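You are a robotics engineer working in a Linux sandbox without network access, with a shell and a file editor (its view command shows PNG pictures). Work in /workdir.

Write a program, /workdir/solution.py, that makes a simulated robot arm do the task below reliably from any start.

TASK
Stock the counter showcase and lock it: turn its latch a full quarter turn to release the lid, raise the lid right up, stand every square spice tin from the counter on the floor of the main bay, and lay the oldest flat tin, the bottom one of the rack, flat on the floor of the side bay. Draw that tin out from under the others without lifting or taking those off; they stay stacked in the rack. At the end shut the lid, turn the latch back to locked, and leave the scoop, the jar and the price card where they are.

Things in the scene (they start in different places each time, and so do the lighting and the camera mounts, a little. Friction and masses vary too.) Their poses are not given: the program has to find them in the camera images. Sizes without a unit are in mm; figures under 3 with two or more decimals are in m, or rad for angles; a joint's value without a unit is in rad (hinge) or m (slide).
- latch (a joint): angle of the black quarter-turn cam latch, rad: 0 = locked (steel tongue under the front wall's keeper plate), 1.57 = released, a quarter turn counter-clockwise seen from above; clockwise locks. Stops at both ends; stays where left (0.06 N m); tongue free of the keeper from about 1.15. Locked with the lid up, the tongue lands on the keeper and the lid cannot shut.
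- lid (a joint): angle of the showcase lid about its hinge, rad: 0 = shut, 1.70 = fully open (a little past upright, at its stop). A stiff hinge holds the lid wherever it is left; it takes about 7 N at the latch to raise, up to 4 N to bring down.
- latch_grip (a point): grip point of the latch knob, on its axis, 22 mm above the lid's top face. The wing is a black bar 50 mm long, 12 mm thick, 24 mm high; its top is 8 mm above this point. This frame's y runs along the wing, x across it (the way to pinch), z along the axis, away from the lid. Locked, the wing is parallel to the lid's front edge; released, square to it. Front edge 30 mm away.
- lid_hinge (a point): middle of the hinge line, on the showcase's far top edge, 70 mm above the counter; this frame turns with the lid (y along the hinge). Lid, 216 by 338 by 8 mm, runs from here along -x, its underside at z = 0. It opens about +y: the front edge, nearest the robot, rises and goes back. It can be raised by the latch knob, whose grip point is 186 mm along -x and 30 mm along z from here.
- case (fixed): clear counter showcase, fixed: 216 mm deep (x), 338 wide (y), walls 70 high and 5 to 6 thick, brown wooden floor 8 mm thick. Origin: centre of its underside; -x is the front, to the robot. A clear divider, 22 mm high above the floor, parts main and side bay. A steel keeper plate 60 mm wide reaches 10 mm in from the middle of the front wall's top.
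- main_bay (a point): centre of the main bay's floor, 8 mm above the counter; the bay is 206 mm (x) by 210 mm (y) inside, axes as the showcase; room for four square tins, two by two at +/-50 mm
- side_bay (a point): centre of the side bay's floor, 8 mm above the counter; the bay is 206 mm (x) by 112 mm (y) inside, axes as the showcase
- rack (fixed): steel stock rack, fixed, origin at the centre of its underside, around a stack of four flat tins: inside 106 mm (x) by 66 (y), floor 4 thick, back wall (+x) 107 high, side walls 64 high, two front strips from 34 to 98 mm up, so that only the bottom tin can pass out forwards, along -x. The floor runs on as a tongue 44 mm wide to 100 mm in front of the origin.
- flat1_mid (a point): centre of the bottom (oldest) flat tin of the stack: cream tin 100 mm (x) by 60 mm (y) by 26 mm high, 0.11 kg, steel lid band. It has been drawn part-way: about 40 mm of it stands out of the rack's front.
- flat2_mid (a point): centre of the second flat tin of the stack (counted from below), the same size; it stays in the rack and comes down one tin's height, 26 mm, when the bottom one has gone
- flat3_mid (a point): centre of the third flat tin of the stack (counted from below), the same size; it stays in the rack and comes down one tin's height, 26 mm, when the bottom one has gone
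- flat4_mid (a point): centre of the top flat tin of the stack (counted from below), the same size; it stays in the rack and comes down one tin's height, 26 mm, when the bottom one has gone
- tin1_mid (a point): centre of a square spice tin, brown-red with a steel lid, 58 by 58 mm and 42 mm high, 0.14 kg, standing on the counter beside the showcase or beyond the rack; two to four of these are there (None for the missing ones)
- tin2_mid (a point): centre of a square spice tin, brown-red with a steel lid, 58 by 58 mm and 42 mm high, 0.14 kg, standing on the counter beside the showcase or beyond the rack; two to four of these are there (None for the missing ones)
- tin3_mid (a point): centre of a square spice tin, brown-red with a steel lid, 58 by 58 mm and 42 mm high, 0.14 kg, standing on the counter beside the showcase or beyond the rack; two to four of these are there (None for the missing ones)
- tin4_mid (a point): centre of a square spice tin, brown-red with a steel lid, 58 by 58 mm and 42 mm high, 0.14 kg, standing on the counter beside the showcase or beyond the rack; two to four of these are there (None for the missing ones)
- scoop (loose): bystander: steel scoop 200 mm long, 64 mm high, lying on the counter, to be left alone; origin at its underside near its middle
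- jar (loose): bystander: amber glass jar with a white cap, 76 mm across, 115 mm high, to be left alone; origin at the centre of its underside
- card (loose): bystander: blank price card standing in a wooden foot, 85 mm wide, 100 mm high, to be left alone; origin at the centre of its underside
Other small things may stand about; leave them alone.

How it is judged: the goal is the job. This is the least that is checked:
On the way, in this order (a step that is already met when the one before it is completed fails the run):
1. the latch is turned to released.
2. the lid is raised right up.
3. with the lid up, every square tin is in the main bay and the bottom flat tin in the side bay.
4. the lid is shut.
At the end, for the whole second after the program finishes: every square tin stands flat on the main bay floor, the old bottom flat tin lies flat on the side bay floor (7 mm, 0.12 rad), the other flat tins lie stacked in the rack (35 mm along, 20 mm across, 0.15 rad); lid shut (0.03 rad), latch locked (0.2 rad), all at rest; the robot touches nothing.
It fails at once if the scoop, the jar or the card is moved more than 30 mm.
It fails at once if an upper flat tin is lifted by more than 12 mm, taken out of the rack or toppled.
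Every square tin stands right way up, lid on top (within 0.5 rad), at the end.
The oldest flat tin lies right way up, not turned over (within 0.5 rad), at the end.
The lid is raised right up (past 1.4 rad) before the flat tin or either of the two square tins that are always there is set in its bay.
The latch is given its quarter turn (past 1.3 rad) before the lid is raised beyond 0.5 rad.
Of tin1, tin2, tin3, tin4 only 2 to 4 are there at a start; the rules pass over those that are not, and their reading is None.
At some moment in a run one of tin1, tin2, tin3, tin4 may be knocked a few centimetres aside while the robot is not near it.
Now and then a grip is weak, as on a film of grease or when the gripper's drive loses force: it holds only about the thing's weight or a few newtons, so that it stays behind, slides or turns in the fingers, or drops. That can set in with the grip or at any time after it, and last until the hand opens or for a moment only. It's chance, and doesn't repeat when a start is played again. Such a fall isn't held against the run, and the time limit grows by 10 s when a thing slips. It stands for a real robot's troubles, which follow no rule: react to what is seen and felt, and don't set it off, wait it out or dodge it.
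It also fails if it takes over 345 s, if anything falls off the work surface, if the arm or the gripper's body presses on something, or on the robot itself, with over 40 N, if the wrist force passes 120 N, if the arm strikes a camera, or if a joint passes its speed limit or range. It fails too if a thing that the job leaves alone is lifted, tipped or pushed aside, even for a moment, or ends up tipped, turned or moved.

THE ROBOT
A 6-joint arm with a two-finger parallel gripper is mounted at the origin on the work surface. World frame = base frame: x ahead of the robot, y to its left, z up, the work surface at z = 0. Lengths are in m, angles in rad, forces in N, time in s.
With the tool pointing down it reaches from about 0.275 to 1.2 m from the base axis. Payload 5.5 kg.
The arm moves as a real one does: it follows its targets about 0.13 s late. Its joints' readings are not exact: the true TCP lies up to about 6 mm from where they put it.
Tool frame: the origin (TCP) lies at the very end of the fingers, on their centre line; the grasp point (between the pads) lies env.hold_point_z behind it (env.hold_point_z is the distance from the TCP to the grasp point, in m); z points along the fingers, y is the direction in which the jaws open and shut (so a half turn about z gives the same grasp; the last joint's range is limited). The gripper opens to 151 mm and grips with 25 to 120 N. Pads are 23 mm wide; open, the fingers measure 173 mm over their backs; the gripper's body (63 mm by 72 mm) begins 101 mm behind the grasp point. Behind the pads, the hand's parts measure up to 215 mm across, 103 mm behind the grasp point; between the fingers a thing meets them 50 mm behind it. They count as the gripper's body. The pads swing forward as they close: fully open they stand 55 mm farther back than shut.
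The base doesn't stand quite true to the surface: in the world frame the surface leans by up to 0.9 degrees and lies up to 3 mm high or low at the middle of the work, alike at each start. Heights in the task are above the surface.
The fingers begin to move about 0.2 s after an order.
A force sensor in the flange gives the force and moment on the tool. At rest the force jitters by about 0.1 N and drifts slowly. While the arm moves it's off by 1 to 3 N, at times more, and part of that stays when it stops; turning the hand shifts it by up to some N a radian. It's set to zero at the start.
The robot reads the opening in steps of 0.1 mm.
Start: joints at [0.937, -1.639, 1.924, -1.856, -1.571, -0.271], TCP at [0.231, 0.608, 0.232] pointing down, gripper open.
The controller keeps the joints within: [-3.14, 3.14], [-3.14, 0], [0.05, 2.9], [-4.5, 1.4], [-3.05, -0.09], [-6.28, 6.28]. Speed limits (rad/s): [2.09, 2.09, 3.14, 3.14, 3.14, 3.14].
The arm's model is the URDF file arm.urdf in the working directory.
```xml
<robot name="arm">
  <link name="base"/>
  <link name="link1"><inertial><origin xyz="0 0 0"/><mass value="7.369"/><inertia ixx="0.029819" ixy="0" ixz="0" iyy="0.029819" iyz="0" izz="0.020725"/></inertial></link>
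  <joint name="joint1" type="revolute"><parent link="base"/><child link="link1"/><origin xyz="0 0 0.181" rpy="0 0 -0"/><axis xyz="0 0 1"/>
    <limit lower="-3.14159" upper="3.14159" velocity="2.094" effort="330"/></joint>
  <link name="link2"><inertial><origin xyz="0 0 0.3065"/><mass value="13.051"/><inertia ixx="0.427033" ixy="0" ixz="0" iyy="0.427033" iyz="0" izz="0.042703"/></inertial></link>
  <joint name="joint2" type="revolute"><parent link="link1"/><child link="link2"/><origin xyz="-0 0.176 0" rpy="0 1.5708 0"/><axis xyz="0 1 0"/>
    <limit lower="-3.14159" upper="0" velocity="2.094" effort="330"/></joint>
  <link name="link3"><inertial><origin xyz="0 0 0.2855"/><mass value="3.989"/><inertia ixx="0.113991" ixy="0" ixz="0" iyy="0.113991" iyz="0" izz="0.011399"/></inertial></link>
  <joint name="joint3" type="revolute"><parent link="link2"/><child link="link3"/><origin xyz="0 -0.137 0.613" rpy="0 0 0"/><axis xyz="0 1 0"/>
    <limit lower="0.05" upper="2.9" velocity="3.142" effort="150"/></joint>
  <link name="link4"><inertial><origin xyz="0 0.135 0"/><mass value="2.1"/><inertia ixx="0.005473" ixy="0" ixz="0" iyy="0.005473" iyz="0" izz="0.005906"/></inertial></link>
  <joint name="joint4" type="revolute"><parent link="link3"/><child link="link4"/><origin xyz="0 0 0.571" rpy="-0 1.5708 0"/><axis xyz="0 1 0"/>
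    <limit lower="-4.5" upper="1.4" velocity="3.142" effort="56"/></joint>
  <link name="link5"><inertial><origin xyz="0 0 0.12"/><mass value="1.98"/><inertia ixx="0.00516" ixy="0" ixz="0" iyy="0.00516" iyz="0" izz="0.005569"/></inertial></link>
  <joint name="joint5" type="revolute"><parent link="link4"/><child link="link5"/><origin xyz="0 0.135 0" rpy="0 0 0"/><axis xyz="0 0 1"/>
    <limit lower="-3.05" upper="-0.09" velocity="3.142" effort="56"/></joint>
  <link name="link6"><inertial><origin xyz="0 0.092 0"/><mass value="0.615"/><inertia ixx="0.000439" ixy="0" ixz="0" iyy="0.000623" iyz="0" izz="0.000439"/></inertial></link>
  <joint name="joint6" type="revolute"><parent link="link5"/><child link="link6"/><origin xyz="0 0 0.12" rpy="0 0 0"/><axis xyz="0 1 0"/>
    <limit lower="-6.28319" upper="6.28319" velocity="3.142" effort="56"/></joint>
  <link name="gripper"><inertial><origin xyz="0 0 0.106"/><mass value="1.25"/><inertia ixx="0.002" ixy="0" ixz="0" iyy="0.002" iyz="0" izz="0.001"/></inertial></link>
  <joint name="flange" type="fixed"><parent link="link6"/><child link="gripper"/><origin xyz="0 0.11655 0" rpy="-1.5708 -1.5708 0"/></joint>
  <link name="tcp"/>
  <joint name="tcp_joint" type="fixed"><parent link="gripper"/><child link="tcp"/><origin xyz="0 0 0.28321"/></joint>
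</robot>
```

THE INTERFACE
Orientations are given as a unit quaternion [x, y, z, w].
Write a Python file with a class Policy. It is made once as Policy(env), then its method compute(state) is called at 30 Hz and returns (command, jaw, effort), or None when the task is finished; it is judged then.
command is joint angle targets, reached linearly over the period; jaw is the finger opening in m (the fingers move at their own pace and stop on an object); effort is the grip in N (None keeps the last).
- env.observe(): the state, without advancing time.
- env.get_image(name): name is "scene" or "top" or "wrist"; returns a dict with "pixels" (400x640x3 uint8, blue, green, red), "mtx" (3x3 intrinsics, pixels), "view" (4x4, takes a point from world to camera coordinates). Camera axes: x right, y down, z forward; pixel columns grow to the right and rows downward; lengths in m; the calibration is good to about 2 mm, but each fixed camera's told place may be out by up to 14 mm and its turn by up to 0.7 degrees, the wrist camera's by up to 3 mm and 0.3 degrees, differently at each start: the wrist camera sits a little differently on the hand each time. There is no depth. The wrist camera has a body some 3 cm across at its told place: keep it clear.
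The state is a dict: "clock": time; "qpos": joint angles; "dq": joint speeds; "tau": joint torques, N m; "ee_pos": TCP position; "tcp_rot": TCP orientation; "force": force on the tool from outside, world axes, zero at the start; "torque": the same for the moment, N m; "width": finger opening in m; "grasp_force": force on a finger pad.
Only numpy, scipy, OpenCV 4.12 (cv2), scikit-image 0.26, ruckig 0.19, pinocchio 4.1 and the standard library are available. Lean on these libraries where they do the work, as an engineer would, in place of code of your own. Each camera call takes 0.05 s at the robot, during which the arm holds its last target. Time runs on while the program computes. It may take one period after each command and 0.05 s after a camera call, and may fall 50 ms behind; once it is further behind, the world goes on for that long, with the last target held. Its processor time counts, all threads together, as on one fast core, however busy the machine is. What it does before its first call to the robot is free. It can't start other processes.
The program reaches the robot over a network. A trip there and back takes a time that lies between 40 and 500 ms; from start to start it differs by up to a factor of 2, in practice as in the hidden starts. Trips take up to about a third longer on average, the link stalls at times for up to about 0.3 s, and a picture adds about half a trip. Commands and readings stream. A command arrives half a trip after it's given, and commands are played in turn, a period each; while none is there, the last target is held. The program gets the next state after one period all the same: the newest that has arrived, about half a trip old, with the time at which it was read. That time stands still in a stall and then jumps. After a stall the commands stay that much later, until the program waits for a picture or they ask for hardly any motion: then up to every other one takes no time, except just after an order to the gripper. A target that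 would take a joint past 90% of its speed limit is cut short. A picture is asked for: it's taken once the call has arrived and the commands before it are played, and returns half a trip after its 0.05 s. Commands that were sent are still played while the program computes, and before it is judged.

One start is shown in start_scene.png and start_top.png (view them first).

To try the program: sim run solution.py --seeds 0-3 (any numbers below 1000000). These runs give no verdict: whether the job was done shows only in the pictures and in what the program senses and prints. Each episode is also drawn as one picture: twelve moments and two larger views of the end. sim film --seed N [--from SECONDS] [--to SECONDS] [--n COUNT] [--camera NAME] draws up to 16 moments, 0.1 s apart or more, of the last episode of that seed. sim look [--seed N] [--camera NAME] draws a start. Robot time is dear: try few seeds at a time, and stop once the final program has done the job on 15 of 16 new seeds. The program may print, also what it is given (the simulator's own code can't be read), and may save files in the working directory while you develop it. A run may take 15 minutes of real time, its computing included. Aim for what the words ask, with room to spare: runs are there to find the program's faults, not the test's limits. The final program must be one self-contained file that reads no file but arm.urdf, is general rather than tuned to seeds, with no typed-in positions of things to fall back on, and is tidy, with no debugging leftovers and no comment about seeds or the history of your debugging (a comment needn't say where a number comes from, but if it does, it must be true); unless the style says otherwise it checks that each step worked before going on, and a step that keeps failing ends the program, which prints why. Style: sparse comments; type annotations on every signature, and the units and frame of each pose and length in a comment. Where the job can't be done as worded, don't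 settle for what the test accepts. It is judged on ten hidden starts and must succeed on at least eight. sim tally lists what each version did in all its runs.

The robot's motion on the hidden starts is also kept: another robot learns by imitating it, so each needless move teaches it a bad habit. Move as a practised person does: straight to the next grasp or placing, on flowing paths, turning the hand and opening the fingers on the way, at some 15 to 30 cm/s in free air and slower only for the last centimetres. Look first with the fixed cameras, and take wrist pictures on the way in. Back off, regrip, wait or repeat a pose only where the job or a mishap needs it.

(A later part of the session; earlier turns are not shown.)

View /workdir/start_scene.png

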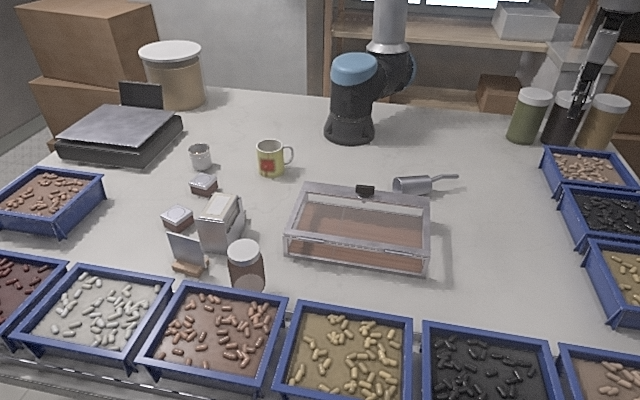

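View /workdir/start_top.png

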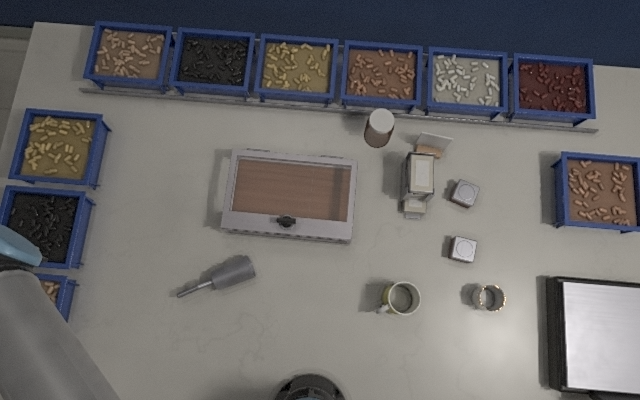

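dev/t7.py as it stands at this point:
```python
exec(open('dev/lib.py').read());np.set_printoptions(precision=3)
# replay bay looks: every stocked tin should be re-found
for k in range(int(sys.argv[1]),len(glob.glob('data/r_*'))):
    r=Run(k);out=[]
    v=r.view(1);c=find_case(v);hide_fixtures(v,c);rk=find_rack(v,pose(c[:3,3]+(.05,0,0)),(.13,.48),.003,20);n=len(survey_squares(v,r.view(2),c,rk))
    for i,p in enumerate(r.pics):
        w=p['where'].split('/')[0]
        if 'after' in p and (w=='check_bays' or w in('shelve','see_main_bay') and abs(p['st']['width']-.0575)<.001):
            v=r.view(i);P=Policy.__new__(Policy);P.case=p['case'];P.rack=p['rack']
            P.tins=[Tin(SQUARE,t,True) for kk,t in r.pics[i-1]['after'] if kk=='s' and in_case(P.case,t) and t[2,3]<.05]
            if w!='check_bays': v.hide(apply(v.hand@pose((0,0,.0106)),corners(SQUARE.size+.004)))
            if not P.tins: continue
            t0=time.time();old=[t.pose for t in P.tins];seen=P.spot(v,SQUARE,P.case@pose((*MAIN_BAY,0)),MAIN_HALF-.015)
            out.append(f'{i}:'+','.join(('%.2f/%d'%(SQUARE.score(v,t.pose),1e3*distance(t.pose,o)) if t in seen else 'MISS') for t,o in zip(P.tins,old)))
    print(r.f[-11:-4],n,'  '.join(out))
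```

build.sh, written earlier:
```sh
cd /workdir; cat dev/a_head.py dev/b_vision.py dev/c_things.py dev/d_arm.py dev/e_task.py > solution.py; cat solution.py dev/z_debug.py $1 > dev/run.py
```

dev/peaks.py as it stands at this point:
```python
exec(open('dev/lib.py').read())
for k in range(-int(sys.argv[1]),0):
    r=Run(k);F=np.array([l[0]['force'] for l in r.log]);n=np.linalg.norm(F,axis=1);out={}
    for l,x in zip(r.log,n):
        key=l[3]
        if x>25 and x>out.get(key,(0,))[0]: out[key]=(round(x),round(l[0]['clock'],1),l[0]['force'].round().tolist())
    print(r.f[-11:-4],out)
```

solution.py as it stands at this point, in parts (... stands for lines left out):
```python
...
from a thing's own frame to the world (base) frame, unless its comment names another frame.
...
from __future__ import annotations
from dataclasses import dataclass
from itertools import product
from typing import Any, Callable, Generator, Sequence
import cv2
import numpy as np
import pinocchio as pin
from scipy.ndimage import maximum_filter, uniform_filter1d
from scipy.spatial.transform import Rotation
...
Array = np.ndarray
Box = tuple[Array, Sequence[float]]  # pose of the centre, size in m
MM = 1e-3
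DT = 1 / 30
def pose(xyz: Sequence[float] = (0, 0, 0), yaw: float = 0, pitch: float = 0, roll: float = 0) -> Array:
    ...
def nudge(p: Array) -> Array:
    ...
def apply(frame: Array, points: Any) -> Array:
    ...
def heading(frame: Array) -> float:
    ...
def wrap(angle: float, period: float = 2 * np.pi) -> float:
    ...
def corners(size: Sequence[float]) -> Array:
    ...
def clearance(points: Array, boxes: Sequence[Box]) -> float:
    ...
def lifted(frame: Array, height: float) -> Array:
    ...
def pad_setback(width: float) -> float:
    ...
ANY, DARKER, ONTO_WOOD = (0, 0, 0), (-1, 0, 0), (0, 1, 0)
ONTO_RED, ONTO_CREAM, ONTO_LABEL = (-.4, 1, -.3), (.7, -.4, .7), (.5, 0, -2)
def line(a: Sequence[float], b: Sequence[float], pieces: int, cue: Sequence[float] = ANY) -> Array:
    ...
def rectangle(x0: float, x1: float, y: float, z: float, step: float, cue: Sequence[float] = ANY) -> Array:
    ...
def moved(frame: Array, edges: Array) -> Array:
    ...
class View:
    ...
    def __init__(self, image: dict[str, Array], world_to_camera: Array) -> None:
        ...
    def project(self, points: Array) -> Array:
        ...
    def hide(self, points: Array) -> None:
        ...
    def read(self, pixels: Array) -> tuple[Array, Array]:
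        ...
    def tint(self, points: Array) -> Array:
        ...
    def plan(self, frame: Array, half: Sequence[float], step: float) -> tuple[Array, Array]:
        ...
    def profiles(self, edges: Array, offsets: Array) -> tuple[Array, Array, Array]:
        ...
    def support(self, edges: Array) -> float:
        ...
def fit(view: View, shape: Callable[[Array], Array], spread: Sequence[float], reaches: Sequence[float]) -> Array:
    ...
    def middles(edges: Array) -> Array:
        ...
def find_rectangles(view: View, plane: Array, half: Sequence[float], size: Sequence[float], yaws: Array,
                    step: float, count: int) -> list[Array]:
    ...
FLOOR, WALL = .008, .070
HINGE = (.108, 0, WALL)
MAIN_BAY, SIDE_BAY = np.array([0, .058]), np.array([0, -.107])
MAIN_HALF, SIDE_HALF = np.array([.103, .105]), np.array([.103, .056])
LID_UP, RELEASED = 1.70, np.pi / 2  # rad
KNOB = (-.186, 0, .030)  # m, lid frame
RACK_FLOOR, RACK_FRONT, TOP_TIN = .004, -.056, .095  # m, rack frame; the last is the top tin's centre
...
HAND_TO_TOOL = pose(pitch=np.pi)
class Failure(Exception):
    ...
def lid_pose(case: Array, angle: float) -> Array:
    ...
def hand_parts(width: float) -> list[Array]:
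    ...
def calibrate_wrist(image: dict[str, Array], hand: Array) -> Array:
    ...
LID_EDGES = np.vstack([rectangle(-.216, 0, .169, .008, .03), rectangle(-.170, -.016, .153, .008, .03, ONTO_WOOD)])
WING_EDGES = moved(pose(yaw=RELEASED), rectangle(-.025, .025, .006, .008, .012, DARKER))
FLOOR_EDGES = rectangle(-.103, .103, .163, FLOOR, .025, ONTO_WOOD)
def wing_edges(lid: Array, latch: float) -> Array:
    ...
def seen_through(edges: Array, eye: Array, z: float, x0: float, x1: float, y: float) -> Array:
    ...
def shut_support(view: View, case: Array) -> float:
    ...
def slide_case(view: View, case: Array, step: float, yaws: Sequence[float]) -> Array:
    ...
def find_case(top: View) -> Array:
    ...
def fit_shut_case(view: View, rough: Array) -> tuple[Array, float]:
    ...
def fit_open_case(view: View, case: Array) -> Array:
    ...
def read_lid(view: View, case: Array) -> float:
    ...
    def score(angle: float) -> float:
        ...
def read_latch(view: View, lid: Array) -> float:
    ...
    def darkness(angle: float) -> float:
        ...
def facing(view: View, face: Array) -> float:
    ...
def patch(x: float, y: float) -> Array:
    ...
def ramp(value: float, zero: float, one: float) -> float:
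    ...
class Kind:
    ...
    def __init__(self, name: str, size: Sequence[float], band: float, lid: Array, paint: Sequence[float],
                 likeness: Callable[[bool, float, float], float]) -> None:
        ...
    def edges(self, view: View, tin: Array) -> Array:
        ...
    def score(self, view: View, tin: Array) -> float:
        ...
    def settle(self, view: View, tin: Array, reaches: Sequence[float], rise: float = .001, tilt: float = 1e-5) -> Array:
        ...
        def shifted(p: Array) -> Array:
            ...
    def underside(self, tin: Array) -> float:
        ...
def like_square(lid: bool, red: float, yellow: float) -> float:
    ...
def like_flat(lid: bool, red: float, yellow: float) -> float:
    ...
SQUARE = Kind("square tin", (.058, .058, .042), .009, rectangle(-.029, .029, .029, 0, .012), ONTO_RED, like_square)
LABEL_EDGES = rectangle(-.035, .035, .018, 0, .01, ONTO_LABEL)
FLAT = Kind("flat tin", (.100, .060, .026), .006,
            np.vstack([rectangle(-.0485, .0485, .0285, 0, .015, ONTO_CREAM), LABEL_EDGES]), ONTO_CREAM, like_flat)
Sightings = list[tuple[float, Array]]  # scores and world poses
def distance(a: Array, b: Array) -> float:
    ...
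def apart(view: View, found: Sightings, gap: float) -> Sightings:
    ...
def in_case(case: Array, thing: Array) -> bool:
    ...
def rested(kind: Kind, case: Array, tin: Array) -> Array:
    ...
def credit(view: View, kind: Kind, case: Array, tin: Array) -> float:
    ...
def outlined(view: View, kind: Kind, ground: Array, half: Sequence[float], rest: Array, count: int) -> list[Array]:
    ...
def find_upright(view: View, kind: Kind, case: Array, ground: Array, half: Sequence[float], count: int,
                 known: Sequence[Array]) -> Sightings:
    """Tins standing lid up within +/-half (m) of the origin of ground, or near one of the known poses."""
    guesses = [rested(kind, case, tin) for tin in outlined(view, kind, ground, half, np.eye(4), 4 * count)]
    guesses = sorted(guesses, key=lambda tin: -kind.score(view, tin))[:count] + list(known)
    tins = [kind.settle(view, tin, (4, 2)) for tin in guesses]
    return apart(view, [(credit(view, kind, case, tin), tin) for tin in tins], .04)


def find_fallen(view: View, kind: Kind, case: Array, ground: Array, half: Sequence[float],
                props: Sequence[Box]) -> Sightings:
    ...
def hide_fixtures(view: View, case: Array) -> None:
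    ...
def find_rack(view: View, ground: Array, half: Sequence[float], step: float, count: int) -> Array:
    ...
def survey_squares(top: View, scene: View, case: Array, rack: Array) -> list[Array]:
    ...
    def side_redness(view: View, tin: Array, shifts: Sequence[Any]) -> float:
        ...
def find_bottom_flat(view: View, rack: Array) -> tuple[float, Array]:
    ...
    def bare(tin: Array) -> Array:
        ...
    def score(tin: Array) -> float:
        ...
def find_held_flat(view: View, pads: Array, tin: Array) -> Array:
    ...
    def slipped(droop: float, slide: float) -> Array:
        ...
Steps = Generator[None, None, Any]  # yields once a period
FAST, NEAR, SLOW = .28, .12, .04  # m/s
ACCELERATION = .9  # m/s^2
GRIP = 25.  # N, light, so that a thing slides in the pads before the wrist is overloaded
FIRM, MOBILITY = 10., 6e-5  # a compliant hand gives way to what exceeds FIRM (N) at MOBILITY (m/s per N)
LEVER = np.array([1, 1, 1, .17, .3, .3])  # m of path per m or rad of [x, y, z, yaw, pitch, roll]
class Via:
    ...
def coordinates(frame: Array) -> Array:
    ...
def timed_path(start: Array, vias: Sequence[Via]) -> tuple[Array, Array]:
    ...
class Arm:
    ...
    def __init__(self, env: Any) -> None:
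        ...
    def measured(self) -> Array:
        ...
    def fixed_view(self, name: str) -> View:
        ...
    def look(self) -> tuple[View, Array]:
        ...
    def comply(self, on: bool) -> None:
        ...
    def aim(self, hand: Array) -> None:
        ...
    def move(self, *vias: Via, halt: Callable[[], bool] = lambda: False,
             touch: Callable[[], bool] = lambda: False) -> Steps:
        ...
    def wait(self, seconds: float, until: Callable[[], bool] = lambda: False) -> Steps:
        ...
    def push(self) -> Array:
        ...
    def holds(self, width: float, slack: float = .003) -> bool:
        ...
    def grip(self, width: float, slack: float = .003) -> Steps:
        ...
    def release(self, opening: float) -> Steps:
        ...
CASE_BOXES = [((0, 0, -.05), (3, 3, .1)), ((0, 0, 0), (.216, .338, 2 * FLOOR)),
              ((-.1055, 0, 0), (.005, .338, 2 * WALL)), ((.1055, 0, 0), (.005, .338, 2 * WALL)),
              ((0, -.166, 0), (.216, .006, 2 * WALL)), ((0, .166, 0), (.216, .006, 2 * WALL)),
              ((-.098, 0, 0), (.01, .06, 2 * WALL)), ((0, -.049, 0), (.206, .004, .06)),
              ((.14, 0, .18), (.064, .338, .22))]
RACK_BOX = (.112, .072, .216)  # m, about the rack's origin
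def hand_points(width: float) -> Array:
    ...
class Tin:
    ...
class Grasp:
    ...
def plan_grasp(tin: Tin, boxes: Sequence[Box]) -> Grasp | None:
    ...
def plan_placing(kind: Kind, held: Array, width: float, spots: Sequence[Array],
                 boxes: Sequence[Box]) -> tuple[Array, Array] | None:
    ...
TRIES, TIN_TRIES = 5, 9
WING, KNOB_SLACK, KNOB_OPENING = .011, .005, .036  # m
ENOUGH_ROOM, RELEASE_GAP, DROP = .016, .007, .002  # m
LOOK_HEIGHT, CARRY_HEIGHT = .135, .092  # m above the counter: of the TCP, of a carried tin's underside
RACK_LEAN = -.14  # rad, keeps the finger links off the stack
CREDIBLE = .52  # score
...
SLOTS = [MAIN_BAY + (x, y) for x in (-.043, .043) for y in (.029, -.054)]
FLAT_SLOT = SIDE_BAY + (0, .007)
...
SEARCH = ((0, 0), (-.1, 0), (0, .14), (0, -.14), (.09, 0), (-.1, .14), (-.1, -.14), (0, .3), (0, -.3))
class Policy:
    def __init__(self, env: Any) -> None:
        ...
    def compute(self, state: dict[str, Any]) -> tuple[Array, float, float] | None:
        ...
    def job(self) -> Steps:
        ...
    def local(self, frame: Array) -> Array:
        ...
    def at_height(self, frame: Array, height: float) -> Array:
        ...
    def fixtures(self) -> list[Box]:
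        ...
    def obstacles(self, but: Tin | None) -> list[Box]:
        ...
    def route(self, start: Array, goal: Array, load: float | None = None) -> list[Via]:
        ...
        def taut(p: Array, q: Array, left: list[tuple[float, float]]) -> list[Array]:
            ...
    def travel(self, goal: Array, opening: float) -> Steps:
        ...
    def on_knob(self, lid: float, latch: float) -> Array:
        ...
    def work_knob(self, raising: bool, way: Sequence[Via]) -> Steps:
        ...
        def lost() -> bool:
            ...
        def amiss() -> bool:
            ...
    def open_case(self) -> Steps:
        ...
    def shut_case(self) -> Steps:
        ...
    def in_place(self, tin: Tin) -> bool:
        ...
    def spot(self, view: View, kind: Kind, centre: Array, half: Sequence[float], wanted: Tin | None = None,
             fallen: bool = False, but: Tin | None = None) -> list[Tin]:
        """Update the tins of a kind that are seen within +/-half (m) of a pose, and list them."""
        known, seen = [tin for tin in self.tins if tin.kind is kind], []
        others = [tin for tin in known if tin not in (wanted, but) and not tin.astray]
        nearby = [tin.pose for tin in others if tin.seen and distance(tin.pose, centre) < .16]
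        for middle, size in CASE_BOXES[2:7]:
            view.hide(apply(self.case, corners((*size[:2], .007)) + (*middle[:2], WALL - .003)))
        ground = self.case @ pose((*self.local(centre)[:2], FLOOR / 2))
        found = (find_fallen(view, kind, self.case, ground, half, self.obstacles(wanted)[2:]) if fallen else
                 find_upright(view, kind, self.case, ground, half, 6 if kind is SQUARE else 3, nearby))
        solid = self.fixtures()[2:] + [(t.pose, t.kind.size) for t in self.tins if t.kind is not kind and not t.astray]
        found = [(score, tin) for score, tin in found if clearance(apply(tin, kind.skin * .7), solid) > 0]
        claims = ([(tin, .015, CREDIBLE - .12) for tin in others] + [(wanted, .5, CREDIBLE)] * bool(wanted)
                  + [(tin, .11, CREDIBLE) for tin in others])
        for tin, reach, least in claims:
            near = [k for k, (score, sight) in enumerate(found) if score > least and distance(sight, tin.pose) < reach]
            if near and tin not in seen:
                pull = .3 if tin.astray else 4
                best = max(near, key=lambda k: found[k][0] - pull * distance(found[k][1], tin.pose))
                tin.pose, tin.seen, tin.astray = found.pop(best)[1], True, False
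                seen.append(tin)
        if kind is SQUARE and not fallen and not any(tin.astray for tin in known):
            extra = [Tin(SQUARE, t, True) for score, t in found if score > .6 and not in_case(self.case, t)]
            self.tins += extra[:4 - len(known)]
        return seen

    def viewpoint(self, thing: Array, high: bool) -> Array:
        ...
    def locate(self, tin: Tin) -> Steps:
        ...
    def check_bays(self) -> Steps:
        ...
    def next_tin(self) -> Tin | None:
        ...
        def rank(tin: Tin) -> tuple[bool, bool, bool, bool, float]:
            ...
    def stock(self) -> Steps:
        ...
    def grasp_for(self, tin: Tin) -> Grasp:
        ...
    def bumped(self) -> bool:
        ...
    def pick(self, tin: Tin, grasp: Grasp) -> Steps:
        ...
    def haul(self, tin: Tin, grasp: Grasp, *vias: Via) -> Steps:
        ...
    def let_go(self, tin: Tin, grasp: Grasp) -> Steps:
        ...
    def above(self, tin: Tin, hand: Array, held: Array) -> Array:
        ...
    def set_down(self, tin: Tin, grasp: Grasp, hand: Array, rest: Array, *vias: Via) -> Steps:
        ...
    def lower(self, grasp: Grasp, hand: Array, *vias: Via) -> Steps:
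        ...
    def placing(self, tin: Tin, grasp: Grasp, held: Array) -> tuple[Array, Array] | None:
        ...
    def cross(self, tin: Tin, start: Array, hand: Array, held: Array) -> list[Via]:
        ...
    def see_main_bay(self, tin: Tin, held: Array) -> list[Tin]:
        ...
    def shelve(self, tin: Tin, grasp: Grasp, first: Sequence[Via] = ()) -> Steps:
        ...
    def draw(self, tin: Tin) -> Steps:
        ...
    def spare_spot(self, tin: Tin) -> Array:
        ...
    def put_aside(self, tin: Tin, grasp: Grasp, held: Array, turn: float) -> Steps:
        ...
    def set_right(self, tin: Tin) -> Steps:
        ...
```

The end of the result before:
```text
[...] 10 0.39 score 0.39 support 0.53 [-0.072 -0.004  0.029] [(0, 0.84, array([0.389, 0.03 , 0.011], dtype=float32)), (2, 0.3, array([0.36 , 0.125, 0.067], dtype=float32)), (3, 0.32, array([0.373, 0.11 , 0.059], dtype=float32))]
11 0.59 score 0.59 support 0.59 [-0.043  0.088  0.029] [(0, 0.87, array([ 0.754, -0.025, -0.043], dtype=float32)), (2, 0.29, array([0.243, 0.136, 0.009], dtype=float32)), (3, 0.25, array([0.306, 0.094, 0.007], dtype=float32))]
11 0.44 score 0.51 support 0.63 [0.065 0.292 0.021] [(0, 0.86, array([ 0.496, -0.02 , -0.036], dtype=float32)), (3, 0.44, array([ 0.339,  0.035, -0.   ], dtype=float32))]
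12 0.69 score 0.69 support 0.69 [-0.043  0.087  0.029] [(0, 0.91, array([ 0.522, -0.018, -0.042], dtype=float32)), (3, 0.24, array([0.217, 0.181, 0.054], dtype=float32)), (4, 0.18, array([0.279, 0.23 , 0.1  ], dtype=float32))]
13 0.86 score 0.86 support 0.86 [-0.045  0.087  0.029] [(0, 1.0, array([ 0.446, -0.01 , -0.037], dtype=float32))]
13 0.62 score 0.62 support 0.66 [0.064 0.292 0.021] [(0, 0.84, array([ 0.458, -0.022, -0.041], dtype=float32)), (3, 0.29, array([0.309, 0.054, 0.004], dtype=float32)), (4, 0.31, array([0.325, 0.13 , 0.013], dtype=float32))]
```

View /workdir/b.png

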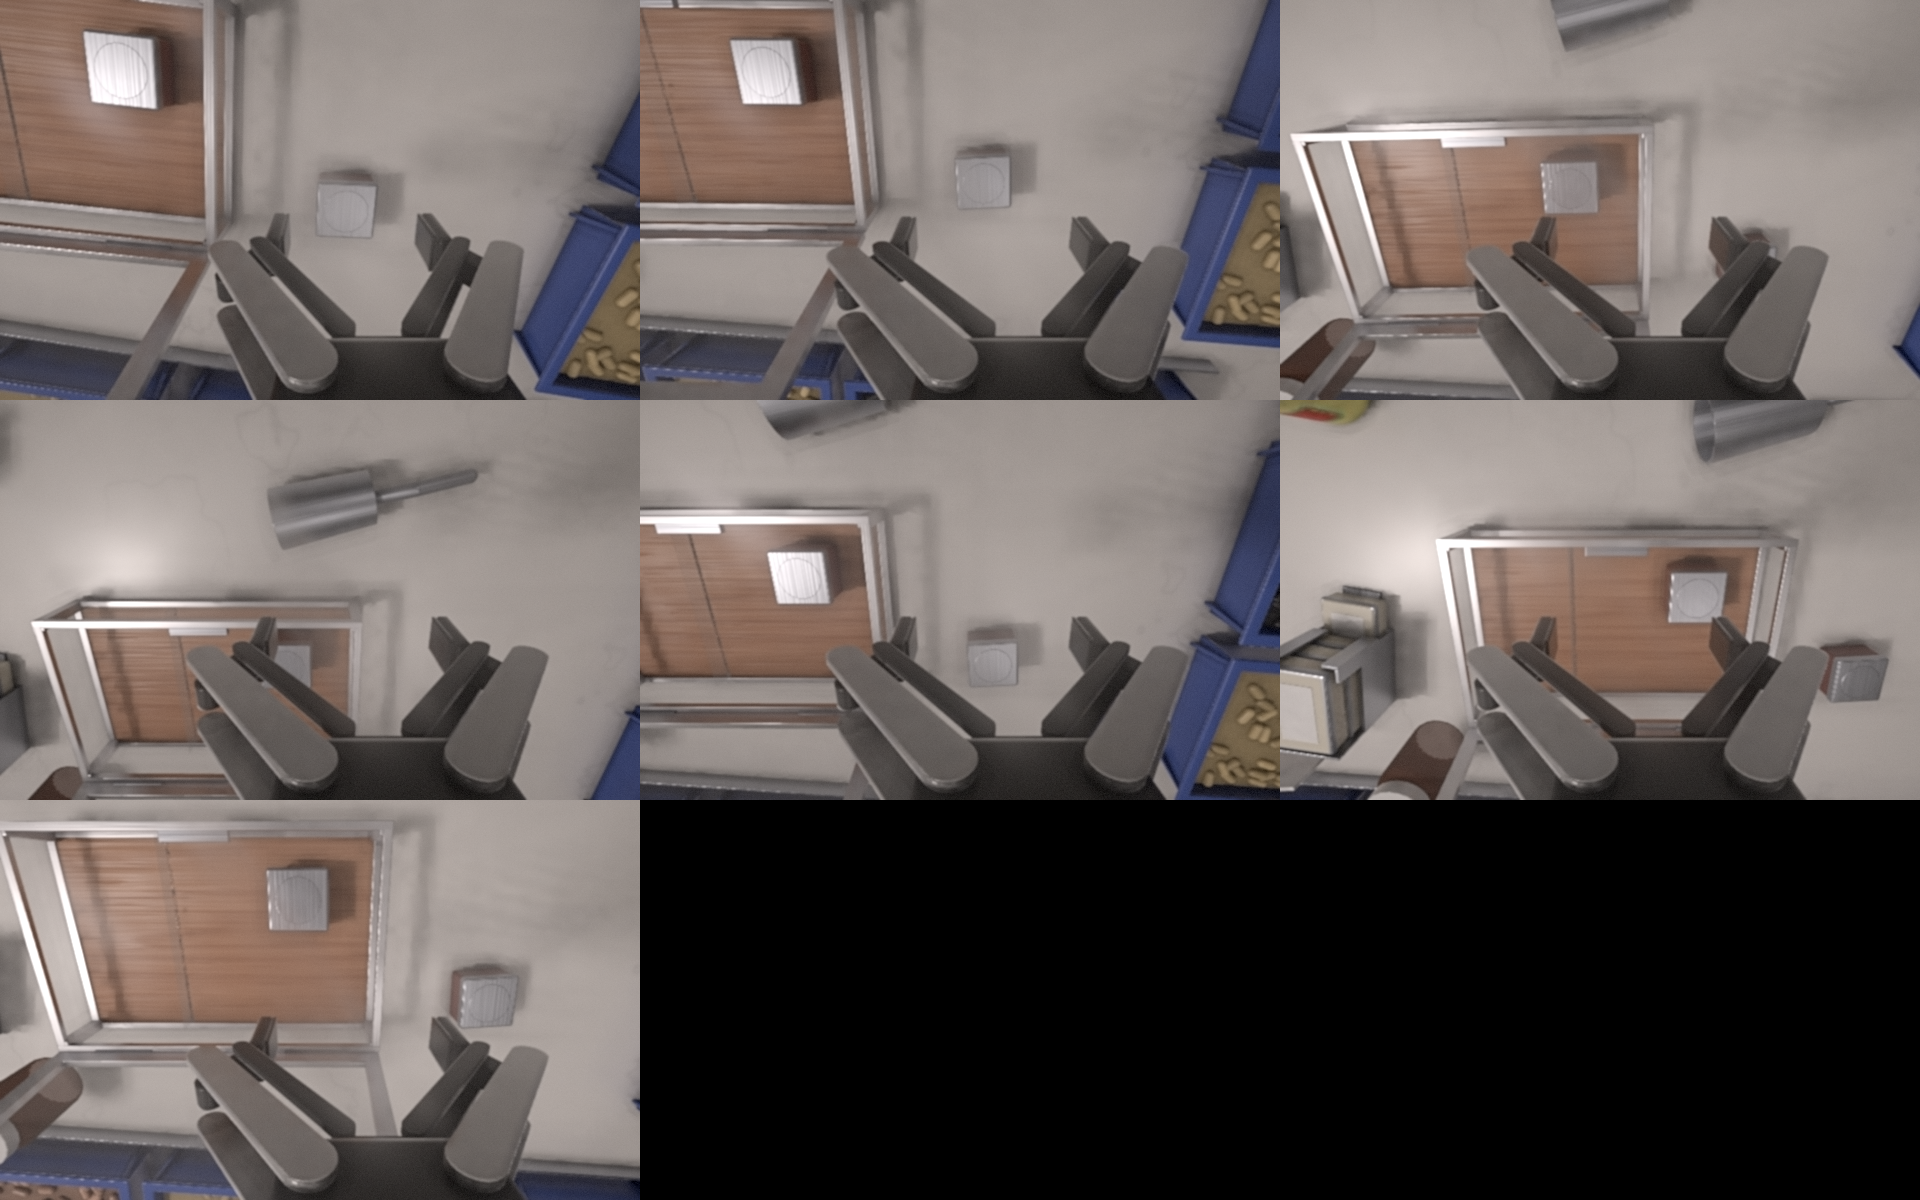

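```bash
cd /workdir; python3 - <<'E'
exec(open('dev/ed.py').read())
ed('e_task','''        claims = ([(tin, .015, CREDIBLE - .12) for tin in others] + [(wanted, .5, CREDIBLE)] * bool(wanted)
                  + [(tin, .11, CREDIBLE) for tin in others])
        for tin, reach, least in claims:
            near = [k for k, (score, sight) in enumerate(found) if score > least and distance(sight, tin.pose) < reach]
''','''        claims = [(tin, .015, CREDIBLE - .12) for tin in others]  # tin, how far (m) it may have gone, least score
        if wanted:
            claims.append((wanted, .5, CREDIBLE) if wanted.astray else (wanted, .13, CREDIBLE - .12))
        for tin, reach, least in claims + [(tin, .11, CREDIBLE) for tin in others]:
            near = [k for k, (score, sight) in enumerate(found) if score > least and distance(sight, tin.pose) < reach
                    and all(clearance(apply(sight, kind.skin * .7), [(t.pose, kind.size)]) > 0 for t in seen)]
''')
E
sh dev/build.sh; awk 'length>120{print FILENAME": "FNR": "length}' solution.py; cat > dev/t19.py <<'E'
exec(open('dev/lib.py').read());np.set_printoptions(precision=2)
# scores of the best and second-best upright sightings on the counter in every locate picture
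A=[];B=[]
for f in sorted(glob.glob('data/r_*'))[8:]:
    r=Run(f[-11:-4])
    for i,p in enumerate(r.pics):
        if not p['where'].startswith('locate') or p['st']['width']>.09 or 'after' not in p: continue
        v=r.view(i);c=p['case'];g=c@pose((*apply(np.linalg.inv(c),(v.hand@pose((.028,0,0)))[:3,3])[:2],.004))
        if in_case(c,g): continue
        F=[(s,t) for s,t in find_upright(v,SQUARE,c,g,(.1,.1),6,[]) if not in_case(c,t)]
        known=[t for q in r.pics[3:] for k,t in q.get('after',[]) if k=='s']
        for s,t in F: (A if min(distance(t,k) for k in known)<.012 else B).append((round(s,2),f[-11:-4],i))
print(len(A),sorted(A)[:12]);print(sorted(B)[::-1][:10])
E
python3 dev/t19.py
```

```text
58 [(0.38, '369.663', 7), (0.61, '394.273', 5), (0.64, '369.663', 5), (0.65, '269.674', 12), (0.65, '394.273', 9), (0.66, '358.659', 9), (0.69, '300.312', 8), (0.69, '394.273', 5), (0.7, '300.312', 5), (0.7, '358.659', 11), (0.7, '565.531', 11), (0.7, '805.922', 7)]
[(0.34, '329.428', 9), (0.25, '329.428', 9), (0.23, '783.491', 7), (0.23, '319.269', 7), (0.23, '230.434', 7), (0.22, '358.659', 9), (0.22, '329.428', 9), (0.22, '230.434', 5), (0.21, '780.370', 7), (0.2, '987.413', 5)]
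```

```bash
cd /workdir; python3 - <<'E'
exec(open('dev/ed.py').read())
ed('e_task','''        nearby = [tin.pose for tin in others if tin.seen and distance(tin.pose, centre) < .16]
''','''        nearby = [tin.pose for tin in known if tin is wanted or
                  (tin in others and tin.seen and distance(tin.pose, centre) < .16)]
''')
ed('c_things','''    tins = [kind.settle(view, tin, (4, 2)) for tin in guesses]''','''    tins = [kind.settle(view, tin, (4, 3, 2)) for tin in guesses]''')
E
sh dev/build.sh; python3 dev/t19.py; cat > dev/t20.py <<'E'
exec(open('dev/lib.py').read());np.set_printoptions(precision=3)
r=Run('369.663');p=r.pics[7];c=p['case'];rng=np.random.default_rng(0);out=[]
true=[t for k,t in r.pics[13]['after'] if k=='s' and not in_case(c,t)][0]
for n in range(14):
    v=r.view(7);P=Policy.__new__(Policy);P.case=c;P.rack=p['rack'];t=Tin(SQUARE,pose((*rng.normal(0,.005,2),0))@true@pose(yaw=rng.normal(0,.05)));P.tins=[t]
    ok=t in P.spot(v,SQUARE,t.pose,(.1,.1),t);out.append((ok,round(credit(v,SQUARE,c,t.pose),2),round(distance(t.pose,true)*1e3,1)))
print(out)
E
python3 dev/t20.py; python3 dev/t7.py 8
```

```text
58 [(0.44, '369.663', 7), (0.61, '394.273', 5), (0.65, '269.674', 12), (0.65, '369.663', 5), (0.66, '394.273', 9), (0.68, '358.659', 9), (0.69, '300.312', 8), (0.69, '394.273', 5), (0.7, '300.312', 5), (0.7, '358.659', 11), (0.7, '394.273', 11), (0.7, '565.531', 11)]
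[(0.34, '329.428', 9), (0.23, '783.491', 7), (0.23, '358.659', 9), (0.23, '329.428', 9), (0.23, '319.269', 7), (0.23, '230.434', 7), (0.22, '230.434', 5), (0.21, '780.370', 7), (0.21, '329.428', 9), (0.2, '987.413', 5)]
[(True, 0.44, 1.9), (True, 0.5, 2.6), (True, 0.45, 0.7), (True, 0.52, 2.2), (True, 0.47, 2.0), (True, 0.51, 2.2), (True, 0.48, 2.8), (True, 0.43, 0.5), (True, 0.47, 2.8), (True, 0.45, 2.8), (True, 0.46, 0.8), (True, 0.5, 2.2), (True, 0.41, 3.1), (False, 0.06, 9.8)]
215.509 2 8:0.67/47  11:0.72/0,0.90/1
230.434 3 8:0.59/1  10:0.85/35,0.87/1  13:0.60/2,0.86/0,0.88/1
269.674 4 9:0.71/2  11:0.90/0,0.89/1  13:0.82/1,0.89/0,0.66/1  16:0.74/0,0.90/0,0.69/2,0.61/1  18:0.72/1,0.90/1,0.68/0,0.60/0
300.312 3 9:0.70/0  15:0.88/0,0.87/1  20:0.76/4,0.89/0,0.75/55
319.269 3 8:0.74/1  10:0.87/51,0.90/1  13:0.73/2,0.70/0,0.90/0
329.428 2 8:0.69/42  15:0.89/3,0.79/41
358.659 4 8:MISS  10:0.89/0,0.72/71  12:0.83/2,0.90/0,0.74/1  15:0.68/0,0.79/0,0.90/0,0.77/0
394.273 4 8:0.71/1  10:0.89/1,0.89/0  12:0.89/0,0.66/2,0.75/1  15:0.70/4,0.90/0,0.62/0,0.73/0
759.539 2 11:0.72/0  14:0.90/3,0.81/1
780.370 2 10:0.65/1  14:0.90/29,0.84/23
987.413 3 9:0.72/0  11:0.88/0,0.89/3  15:0.75/0,0.89/0,0.69/1
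079.778 3 10:0.87/0,0.89/1  14:0.90/0,0.89/0,0.75/1
086.415 2 14:0.82/44,0.91/0
278.093 2 8:0.65/1  11:0.90/2,0.69/1
565.531 4 8:0.74/0  10:0.89/0,0.90/0  12:0.74/2,0.80/0,0.89/0  15:0.65/12,0.76/0,0.71/27,0.90/0
783.491 2 8:0.60/0  11:0.88/0,0.63/0
805.922 4 8:0.72/1  10:0.89/1,0.89/1  12:0.74/3,0.81/0,0.89/1  15:0.64/12,0.78/0,0.70/27,0.90/0
977.330 2 
340.837 2 8:0.68/1  11:0.77/1,0.92/2
369.663 2 14:0.64/1  17:0.75/0,0.88/1
```

```bash
cd /workdir; sh dev/build.sh; sim run solution.py --seeds 500-503 | grep -v drawn; sim tally | tail -1; cat > dev/fin.py <<'E'
import cv2,glob,sys,numpy as np,os
O=[]
for s in sys.argv[1:]:
    f=max(glob.glob(f'pics/film_*_{s}.png'),key=os.path.getmtime);im=cv2.imread(f)
    a=cv2.resize(im[:225,:300],(450,338));b=cv2.resize(im[450:675,900:],(450,338))
    w=cv2.resize(im[675:,:600],(450,338));t=cv2.resize(im[675:,600:],(450,338));cv2.putText(w,s,(5,40),0,.9,(0,255,255),2)
    O.append(np.hstack([a,b,w,t]))
cv2.imwrite('m.png',np.vstack(O))
E
python3 dev/fin.py 500 501 502 503
```

View /workdir/m.png

```text
seed 500: ran (47.38 s, 0.83 s of it while the program computed)
  peaks (forces smoothed over 0.04 s; joint_speed as a share of its limit): {'wrist_N': 26.06, 'joint_speed': 0.52}
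  printed:
    A flat tin slipped or ran into something.
    Done: 2 square tins and the flat tin are locked in the showcase.
seed 501: ran (54.47 s, 0.92 s of it while the program computed)
  peaks (forces smoothed over 0.04 s; joint_speed as a share of its limit): {'wrist_N': 30.03, 'joint_speed': 0.52}
  printed:
    Done: 3 square tins and the flat tin are locked in the showcase.
seed 502: ran (61.62 s, 1.03 s of it while the program computed)
  peaks (forces smoothed over 0.04 s; joint_speed as a share of its limit): {'wrist_N': 30.44, 'joint_speed': 0.52}
  printed:
    Done: 4 square tins and the flat tin are locked in the showcase.
seed 503: ran (50.25 s, 1.23 s of it while the program computed)
  peaks (forces smoothed over 0.04 s; joint_speed as a share of its limit): {'wrist_N': 27.46, 'joint_speed': 0.52}
  printed:
    A square tin slipped or ran into something.
    Done: 2 square tins and the flat tin are locked in the showcase.
4 run
version 21, solution.py as it stands: 4 runs, on seeds 500-503; peak wrist force 30 N, highest fall 4 mm, largest shift of a thing to be left alone 0 mm
```

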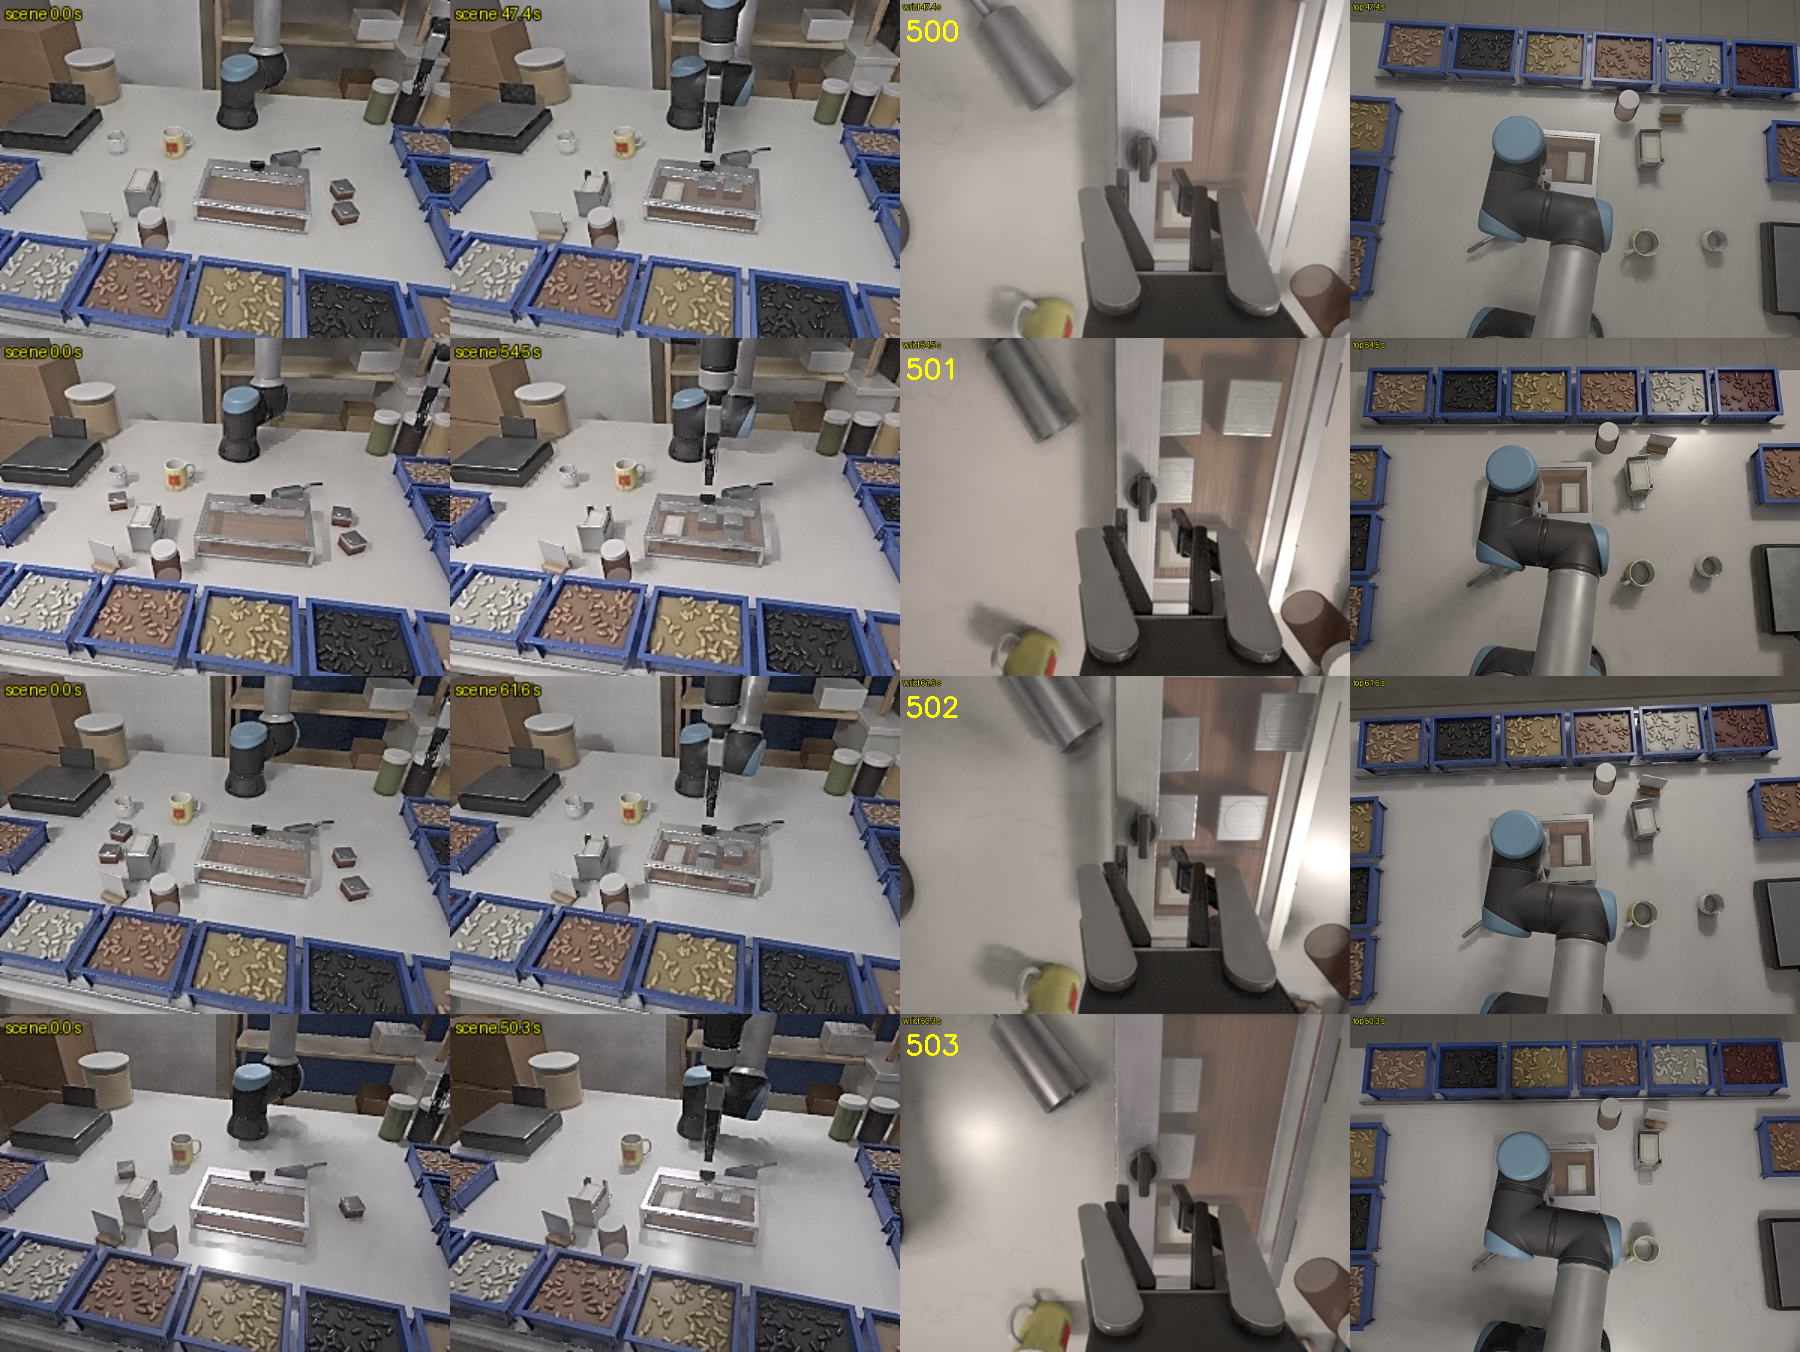

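```bash
cd /workdir; sim run solution.py --seeds 504-507 | grep -v drawn; sim tally | tail -1; python3 dev/fin.py 504 505 506 507
```

View /workdir/m.png

```text
seed 504: ran (46.26 s, 0.75 s of it while the program computed)
  peaks (forces smoothed over 0.04 s; joint_speed as a share of its limit): {'wrist_N': 42.71, 'joint_speed': 0.52}
  printed:
    Done: 2 square tins and the flat tin are locked in the showcase.
seed 505: ran (113.51 s, 8.43 s of it while the program computed)
  peaks (forces smoothed over 0.04 s; joint_speed as a share of its limit): {'wrist_N': 21.57, 'joint_speed': 0.52}
  printed:
    Missed a square tin.
    Stopped: a square tin cannot be got into its bay.
seed 506: ran (48.96 s, 0.82 s of it while the program computed)
  peaks (forces smoothed over 0.04 s; joint_speed as a share of its limit): {'wrist_N': 28.8, 'joint_speed': 0.52}
  printed:
    Done: 2 square tins and the flat tin are locked in the showcase.
seed 507: ran (61.23 s, 0.91 s of it while the program computed)
  peaks (forces smoothed over 0.04 s; joint_speed as a share of its limit): {'wrist_N': 23.27, 'joint_speed': 0.52}
  printed:
    Done: 4 square tins and the flat tin are locked in the showcase.
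4 run
version 21, solution.py as it stands: 8 runs, on seeds 500-507; peak wrist force 43 N, highest fall 6 mm, largest shift of a thing to be left alone 0 mm
```

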